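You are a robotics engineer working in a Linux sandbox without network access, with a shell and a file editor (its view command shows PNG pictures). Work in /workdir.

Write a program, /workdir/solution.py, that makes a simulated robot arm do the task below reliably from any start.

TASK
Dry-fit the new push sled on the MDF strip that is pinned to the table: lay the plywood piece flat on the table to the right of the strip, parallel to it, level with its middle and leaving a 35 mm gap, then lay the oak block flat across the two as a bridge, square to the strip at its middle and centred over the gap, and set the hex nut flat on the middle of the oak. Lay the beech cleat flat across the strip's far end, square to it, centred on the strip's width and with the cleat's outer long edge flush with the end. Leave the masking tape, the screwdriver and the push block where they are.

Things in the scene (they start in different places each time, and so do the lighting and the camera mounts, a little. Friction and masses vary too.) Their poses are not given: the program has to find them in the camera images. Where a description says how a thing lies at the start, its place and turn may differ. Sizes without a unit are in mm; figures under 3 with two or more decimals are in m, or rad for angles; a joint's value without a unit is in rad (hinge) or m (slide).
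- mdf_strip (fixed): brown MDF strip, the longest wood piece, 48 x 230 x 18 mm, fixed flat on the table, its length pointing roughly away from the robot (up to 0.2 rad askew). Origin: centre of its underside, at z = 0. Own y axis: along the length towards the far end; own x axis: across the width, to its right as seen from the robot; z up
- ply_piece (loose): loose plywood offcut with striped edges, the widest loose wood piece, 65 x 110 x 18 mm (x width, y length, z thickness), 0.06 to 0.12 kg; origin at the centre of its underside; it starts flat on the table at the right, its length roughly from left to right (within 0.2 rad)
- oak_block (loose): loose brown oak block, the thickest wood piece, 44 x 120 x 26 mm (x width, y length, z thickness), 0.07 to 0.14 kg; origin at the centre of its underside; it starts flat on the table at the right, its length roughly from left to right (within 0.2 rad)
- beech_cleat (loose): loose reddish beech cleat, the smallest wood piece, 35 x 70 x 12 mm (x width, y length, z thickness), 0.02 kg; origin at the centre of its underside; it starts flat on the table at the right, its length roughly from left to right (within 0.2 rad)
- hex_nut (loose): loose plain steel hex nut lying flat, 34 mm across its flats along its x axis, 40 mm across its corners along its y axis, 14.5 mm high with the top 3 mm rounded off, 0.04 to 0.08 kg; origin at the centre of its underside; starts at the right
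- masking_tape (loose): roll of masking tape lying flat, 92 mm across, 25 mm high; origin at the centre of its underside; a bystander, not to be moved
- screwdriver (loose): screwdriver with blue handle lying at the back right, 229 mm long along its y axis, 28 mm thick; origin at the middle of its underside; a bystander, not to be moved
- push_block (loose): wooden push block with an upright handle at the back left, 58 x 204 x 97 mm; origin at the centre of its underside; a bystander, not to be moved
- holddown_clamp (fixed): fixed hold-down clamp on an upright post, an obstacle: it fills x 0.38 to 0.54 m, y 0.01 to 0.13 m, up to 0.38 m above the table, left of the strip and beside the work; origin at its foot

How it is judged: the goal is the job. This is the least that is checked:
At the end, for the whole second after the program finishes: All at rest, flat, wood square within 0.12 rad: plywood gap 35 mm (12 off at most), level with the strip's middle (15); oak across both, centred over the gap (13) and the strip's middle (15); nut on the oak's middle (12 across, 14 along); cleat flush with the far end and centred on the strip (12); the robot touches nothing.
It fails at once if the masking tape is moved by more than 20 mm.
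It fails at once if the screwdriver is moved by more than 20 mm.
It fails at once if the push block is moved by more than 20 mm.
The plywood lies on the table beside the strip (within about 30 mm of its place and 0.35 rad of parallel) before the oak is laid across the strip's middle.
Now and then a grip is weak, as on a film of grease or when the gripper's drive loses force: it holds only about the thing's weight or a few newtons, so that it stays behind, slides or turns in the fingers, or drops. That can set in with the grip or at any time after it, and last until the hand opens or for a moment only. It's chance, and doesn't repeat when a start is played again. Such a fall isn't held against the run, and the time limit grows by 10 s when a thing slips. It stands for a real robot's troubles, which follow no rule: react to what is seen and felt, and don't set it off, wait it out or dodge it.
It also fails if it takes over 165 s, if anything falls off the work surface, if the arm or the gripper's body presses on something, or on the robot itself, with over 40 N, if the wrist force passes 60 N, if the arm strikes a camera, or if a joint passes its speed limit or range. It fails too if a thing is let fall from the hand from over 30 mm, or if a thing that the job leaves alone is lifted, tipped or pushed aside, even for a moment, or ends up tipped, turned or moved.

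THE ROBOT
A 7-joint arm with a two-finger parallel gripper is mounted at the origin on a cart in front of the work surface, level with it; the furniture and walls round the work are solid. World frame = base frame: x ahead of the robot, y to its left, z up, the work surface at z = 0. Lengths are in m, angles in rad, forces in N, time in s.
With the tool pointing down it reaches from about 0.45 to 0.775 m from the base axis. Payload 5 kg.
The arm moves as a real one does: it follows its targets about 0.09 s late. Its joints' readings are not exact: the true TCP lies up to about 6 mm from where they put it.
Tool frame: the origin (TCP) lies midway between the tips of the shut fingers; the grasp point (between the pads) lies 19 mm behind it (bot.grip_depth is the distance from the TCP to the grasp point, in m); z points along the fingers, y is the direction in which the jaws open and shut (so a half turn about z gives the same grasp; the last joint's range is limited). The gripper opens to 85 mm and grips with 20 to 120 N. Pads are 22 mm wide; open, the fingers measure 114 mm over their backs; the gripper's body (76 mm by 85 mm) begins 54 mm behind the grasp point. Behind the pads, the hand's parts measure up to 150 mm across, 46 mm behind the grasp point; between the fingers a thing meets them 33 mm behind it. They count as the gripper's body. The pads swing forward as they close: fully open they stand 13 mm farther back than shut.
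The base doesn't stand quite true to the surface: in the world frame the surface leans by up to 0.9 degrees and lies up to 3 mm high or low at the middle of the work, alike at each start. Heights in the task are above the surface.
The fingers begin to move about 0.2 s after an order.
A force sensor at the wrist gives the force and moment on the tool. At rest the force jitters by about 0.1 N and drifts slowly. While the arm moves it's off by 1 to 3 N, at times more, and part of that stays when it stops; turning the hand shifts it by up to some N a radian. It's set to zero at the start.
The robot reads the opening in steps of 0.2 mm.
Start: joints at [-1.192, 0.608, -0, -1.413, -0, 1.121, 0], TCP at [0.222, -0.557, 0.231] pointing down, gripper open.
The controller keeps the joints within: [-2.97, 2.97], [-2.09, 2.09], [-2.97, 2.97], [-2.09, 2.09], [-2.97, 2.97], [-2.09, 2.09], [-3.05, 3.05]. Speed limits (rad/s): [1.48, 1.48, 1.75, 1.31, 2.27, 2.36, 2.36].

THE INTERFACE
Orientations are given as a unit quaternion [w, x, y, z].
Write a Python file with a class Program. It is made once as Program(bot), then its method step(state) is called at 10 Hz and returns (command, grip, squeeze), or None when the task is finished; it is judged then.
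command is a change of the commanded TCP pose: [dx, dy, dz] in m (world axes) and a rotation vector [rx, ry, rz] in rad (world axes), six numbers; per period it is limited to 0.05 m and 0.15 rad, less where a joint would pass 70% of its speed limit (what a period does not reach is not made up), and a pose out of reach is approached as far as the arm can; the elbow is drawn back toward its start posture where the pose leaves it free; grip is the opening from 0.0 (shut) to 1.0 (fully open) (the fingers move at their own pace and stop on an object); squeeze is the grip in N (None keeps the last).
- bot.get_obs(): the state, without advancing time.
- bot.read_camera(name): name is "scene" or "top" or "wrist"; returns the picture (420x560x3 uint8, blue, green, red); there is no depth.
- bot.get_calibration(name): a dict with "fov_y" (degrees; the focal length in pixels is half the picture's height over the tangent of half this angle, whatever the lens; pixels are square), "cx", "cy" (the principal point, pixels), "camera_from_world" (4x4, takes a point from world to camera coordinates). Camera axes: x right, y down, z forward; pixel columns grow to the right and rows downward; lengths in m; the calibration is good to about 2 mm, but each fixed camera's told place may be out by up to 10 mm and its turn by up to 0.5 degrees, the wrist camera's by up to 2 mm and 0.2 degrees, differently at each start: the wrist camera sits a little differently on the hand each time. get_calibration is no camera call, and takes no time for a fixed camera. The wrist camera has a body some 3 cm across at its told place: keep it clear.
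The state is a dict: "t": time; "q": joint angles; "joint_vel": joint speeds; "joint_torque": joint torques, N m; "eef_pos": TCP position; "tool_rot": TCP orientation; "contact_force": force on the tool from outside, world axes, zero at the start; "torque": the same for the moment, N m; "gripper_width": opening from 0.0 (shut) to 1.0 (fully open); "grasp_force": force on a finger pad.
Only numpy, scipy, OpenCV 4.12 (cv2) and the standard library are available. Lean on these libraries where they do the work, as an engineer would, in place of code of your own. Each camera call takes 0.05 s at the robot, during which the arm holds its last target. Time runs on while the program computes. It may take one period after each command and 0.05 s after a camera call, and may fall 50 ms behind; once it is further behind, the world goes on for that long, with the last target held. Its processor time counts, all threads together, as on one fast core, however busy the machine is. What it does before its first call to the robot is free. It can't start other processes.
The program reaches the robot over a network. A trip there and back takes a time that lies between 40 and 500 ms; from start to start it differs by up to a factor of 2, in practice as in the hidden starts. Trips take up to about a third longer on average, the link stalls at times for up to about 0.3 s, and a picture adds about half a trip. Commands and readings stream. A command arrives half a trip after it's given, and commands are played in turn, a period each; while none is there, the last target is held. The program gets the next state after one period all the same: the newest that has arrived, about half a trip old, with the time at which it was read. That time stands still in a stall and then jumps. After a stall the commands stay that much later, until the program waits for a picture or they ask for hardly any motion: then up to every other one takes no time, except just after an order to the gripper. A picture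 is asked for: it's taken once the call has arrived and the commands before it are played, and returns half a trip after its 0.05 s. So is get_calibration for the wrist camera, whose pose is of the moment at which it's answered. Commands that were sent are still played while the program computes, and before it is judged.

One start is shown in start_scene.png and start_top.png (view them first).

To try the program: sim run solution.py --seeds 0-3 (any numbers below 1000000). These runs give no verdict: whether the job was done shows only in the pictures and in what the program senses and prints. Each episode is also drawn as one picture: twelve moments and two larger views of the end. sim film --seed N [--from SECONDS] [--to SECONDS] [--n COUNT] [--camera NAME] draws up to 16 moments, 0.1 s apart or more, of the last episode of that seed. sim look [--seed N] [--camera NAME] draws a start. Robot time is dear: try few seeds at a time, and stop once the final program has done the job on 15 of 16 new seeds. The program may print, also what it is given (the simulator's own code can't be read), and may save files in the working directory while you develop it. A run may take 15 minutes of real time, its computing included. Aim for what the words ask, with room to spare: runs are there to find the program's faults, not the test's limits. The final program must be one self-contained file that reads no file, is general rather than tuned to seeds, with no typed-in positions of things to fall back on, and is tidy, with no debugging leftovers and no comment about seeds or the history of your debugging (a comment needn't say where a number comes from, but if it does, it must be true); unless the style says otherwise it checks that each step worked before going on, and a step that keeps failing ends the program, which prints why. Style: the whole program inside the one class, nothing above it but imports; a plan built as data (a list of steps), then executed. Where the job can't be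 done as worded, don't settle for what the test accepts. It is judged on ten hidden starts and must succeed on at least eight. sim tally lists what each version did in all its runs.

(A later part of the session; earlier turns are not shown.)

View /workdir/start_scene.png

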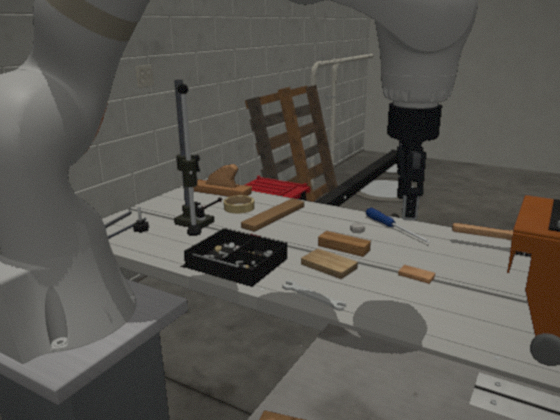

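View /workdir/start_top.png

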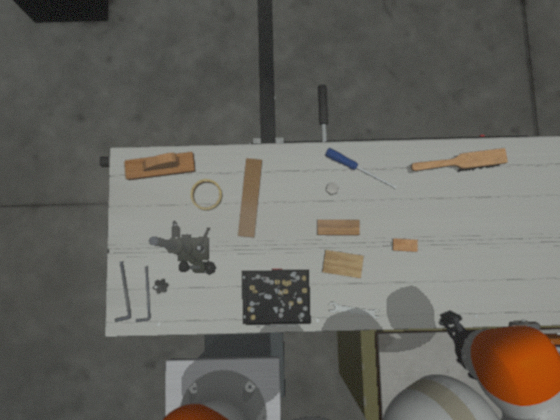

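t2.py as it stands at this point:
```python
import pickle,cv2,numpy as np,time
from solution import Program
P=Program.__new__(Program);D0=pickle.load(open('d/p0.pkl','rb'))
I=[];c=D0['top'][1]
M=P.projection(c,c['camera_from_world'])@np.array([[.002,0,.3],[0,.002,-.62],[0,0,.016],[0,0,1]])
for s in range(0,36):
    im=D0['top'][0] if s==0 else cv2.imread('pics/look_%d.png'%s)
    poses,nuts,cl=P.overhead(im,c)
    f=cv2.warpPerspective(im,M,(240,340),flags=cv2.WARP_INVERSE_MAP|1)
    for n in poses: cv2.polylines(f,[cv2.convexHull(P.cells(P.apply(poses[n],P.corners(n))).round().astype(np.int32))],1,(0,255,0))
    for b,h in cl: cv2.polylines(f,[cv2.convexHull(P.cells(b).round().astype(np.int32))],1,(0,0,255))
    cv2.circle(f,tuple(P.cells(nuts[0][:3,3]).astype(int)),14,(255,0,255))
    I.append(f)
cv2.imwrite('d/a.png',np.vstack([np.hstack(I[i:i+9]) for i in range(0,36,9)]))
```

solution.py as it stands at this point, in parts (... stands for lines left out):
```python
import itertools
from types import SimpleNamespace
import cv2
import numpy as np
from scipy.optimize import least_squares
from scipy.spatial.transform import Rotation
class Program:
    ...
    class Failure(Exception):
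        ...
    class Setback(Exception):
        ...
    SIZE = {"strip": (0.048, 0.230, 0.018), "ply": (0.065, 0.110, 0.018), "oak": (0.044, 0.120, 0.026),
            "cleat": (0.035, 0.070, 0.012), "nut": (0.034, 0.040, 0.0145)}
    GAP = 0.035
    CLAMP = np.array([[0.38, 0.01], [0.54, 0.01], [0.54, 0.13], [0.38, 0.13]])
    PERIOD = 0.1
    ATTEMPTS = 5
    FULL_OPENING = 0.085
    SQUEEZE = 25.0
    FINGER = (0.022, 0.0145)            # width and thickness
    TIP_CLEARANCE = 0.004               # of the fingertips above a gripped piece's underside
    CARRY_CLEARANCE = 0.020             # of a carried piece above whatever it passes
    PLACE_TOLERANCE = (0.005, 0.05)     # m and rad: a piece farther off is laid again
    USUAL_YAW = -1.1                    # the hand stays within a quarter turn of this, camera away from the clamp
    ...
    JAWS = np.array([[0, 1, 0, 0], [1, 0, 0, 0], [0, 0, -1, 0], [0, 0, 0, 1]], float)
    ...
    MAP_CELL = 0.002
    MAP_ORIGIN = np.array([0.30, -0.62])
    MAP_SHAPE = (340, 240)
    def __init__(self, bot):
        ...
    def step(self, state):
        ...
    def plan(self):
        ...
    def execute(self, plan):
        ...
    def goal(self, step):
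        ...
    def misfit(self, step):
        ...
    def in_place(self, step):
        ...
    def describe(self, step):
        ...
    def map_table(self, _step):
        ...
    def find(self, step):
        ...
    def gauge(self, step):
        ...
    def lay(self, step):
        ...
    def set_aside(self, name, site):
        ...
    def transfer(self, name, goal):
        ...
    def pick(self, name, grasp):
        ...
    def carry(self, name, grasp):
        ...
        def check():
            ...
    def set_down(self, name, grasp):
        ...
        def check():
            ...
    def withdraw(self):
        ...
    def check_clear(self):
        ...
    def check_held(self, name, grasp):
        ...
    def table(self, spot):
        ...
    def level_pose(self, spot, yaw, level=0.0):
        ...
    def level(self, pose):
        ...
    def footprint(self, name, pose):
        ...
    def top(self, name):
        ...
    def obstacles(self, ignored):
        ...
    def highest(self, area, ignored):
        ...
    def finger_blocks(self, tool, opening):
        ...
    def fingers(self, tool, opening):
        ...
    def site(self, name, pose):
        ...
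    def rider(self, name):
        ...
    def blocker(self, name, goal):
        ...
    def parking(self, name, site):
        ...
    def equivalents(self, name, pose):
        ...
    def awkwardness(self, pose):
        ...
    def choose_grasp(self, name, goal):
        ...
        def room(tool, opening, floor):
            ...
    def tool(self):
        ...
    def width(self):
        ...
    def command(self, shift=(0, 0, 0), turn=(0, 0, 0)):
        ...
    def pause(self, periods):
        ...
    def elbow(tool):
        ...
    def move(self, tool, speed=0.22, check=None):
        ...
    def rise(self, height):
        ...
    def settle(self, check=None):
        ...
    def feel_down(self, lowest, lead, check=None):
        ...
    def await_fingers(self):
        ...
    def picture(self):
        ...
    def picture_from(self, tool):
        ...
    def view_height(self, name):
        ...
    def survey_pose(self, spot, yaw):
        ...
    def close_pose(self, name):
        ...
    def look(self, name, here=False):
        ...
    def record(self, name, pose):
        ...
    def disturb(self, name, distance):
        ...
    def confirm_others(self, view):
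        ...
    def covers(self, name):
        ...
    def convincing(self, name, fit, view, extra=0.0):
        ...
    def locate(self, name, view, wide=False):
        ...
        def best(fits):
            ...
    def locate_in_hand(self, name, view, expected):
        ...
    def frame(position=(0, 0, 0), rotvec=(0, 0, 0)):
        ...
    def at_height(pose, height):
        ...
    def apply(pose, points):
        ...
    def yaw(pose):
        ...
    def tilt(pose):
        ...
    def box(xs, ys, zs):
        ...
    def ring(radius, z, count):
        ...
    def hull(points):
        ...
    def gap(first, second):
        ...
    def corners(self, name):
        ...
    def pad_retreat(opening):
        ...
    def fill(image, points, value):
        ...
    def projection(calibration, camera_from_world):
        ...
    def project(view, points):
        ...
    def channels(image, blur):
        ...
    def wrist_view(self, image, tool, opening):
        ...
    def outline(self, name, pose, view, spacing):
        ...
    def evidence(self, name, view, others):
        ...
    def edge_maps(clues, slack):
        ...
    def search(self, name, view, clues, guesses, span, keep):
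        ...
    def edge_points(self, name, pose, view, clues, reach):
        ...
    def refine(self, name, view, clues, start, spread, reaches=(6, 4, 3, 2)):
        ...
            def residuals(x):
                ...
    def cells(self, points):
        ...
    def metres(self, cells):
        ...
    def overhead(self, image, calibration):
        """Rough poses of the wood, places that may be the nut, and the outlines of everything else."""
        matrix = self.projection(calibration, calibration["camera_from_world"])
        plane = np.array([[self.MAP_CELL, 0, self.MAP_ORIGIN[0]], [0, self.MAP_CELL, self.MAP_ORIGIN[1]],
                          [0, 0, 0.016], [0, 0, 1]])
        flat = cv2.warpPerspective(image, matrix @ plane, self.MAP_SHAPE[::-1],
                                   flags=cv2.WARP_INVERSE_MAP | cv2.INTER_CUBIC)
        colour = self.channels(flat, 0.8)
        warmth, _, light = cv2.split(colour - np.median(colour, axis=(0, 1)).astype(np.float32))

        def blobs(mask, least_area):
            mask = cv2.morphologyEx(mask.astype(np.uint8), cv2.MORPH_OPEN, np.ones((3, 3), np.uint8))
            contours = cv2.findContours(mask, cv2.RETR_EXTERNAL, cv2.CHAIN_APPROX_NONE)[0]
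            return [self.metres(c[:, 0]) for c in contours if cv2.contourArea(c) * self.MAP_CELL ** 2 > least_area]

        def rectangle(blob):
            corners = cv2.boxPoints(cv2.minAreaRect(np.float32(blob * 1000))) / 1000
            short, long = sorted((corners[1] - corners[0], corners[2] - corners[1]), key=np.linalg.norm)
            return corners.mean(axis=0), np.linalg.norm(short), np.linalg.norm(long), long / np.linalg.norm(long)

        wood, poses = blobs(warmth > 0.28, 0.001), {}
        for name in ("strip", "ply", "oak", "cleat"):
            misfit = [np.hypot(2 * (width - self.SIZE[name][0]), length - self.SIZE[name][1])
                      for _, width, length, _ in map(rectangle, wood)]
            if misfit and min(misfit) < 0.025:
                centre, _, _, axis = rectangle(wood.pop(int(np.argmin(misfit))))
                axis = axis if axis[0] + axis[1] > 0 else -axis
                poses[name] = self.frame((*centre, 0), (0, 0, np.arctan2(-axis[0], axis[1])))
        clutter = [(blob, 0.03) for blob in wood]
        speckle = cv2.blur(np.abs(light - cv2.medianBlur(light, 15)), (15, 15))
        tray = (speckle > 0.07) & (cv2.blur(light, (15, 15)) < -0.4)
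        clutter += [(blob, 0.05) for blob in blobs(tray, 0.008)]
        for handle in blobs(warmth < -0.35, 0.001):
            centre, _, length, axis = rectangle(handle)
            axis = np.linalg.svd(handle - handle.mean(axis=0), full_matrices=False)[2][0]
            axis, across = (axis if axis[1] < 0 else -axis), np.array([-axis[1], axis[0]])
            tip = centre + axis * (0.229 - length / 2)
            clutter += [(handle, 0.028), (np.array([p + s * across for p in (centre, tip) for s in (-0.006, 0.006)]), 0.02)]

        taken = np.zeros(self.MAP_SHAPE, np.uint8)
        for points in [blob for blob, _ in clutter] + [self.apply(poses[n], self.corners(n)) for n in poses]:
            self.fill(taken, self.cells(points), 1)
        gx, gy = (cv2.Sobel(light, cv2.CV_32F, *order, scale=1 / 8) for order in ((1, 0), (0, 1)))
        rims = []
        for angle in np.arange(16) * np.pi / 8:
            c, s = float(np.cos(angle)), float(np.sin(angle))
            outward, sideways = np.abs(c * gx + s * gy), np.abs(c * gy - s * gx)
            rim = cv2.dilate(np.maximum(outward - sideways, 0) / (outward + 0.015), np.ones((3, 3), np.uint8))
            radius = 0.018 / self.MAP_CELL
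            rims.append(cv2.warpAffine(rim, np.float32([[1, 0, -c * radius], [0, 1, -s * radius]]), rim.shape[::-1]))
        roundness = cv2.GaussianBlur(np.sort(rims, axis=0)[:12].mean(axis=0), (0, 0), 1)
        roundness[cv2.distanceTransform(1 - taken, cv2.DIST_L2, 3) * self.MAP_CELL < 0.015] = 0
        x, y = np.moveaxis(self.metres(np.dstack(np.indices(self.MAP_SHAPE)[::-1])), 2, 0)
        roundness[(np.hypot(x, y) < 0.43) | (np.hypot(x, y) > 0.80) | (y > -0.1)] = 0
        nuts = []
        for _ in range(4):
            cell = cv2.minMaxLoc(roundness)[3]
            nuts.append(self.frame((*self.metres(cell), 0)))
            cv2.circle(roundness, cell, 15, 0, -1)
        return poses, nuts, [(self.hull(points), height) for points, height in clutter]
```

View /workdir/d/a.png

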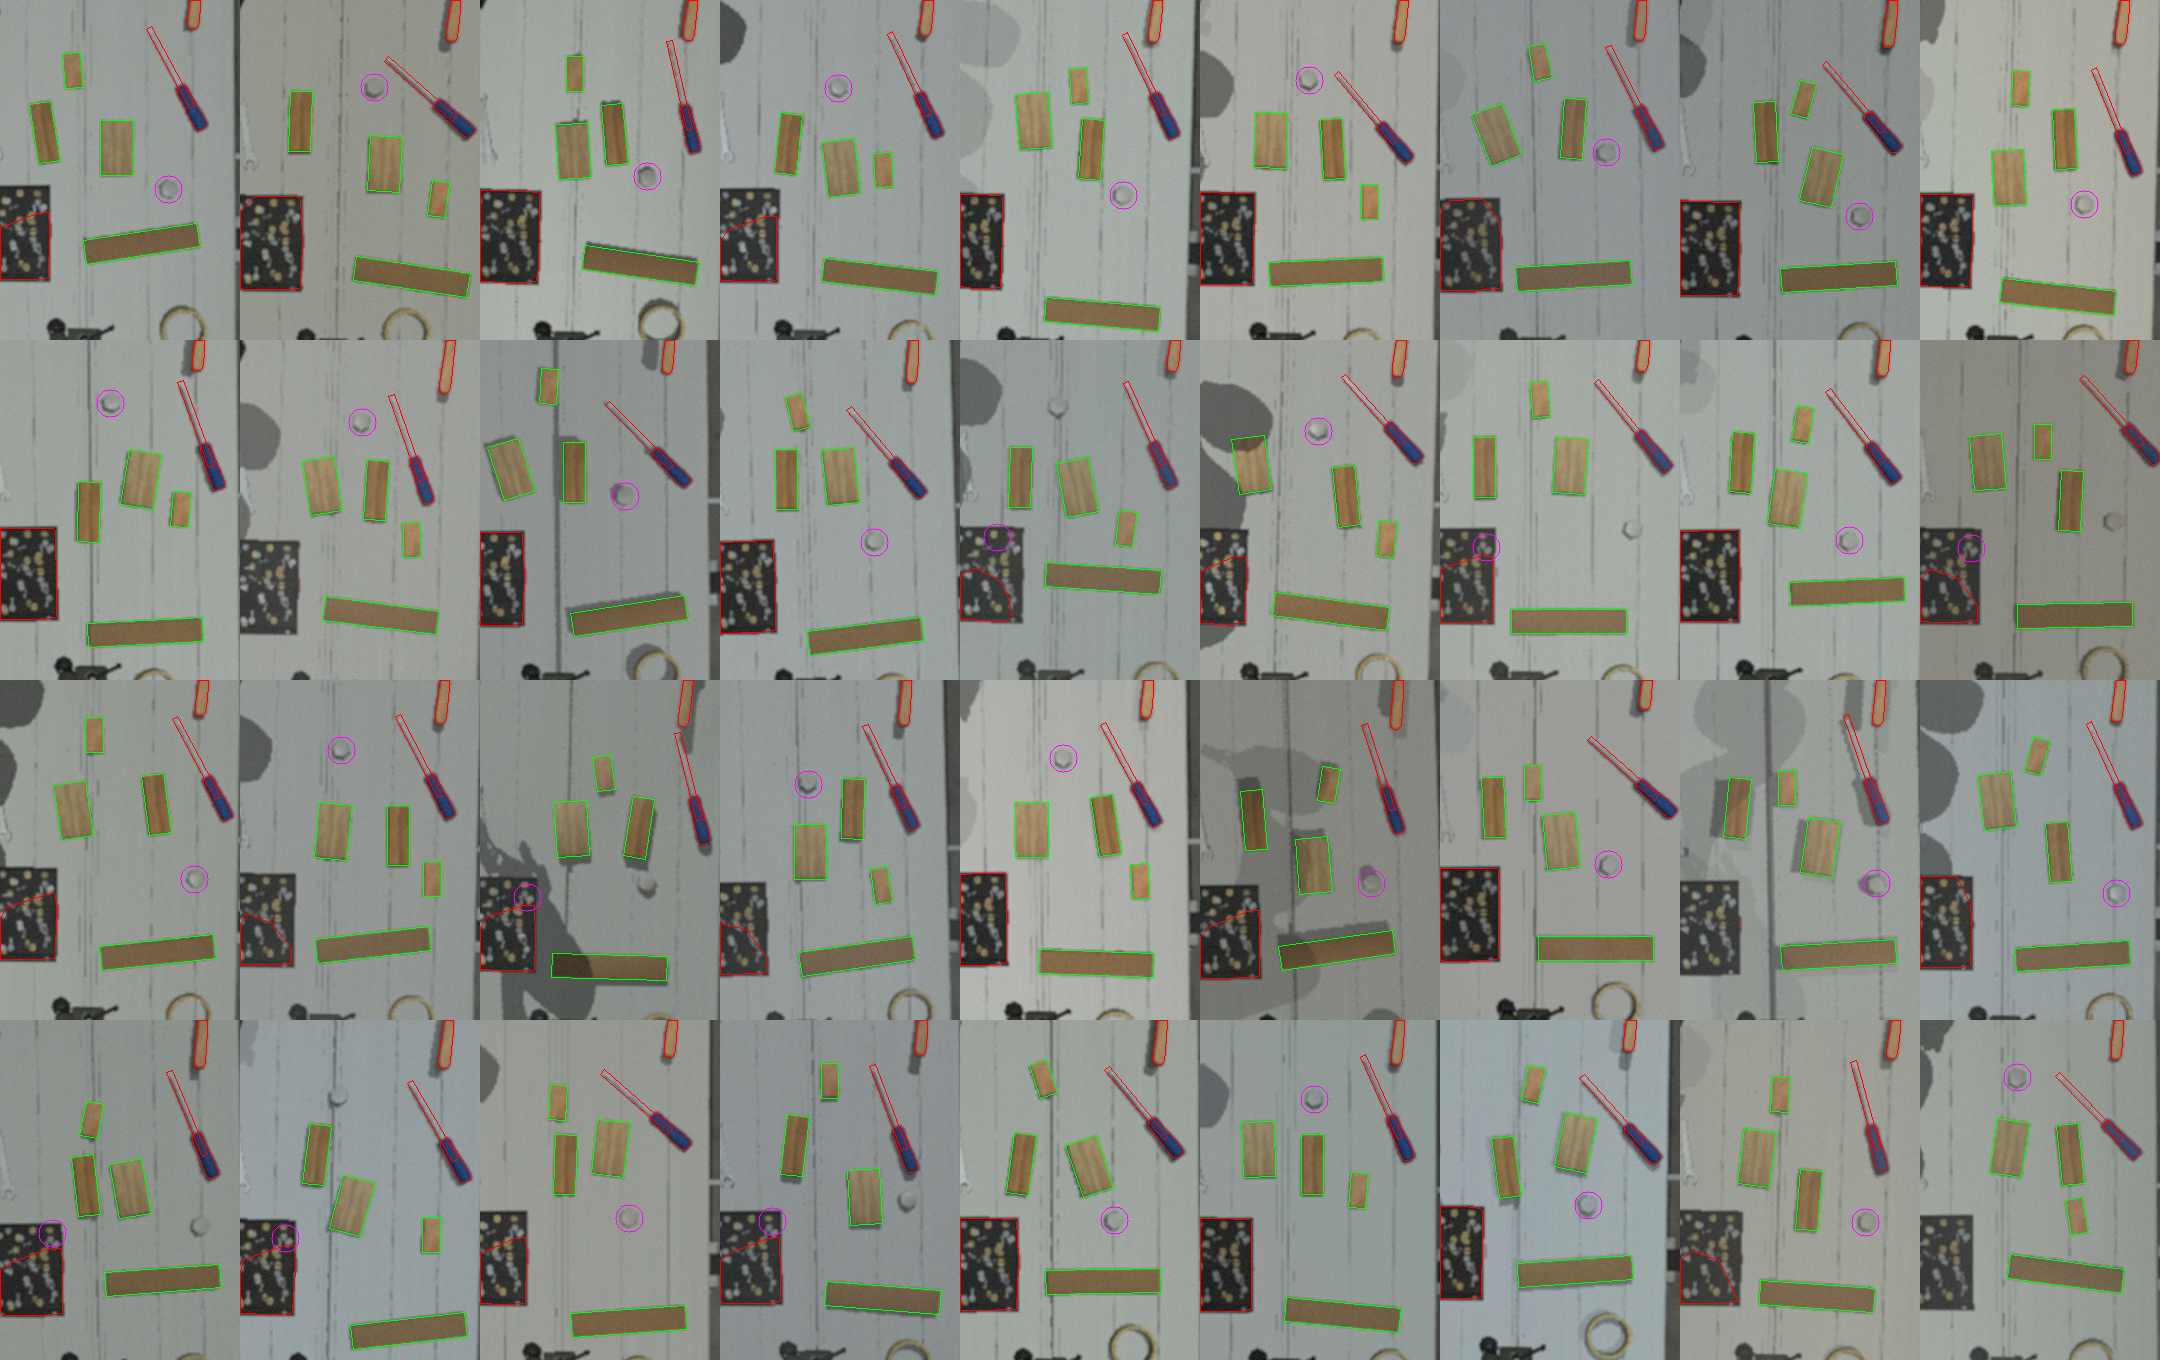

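```bash
cd /workdir; python3 - <<'E'
s=open('solution.py').read()
s=s.replace("""        speckle = cv2.blur(np.abs(light - cv2.medianBlur(light, 15)), (15, 15))
        tray = (speckle > 0.07) & (cv2.blur(light, (15, 15)) < -0.4)
""","""        speckle = cv2.morphologyEx(light, cv2.MORPH_TOPHAT, np.ones((11, 11), np.uint8))
        tray = (cv2.blur(speckle, (17, 17)) > 0.03) & (light - speckle < -0.55)
""")
open('solution.py','w').write(s)
E
wc solution.py; python3 t2.py
```

View /workdir/d/a.png

```text
  917  5304 48602 solution.py
```

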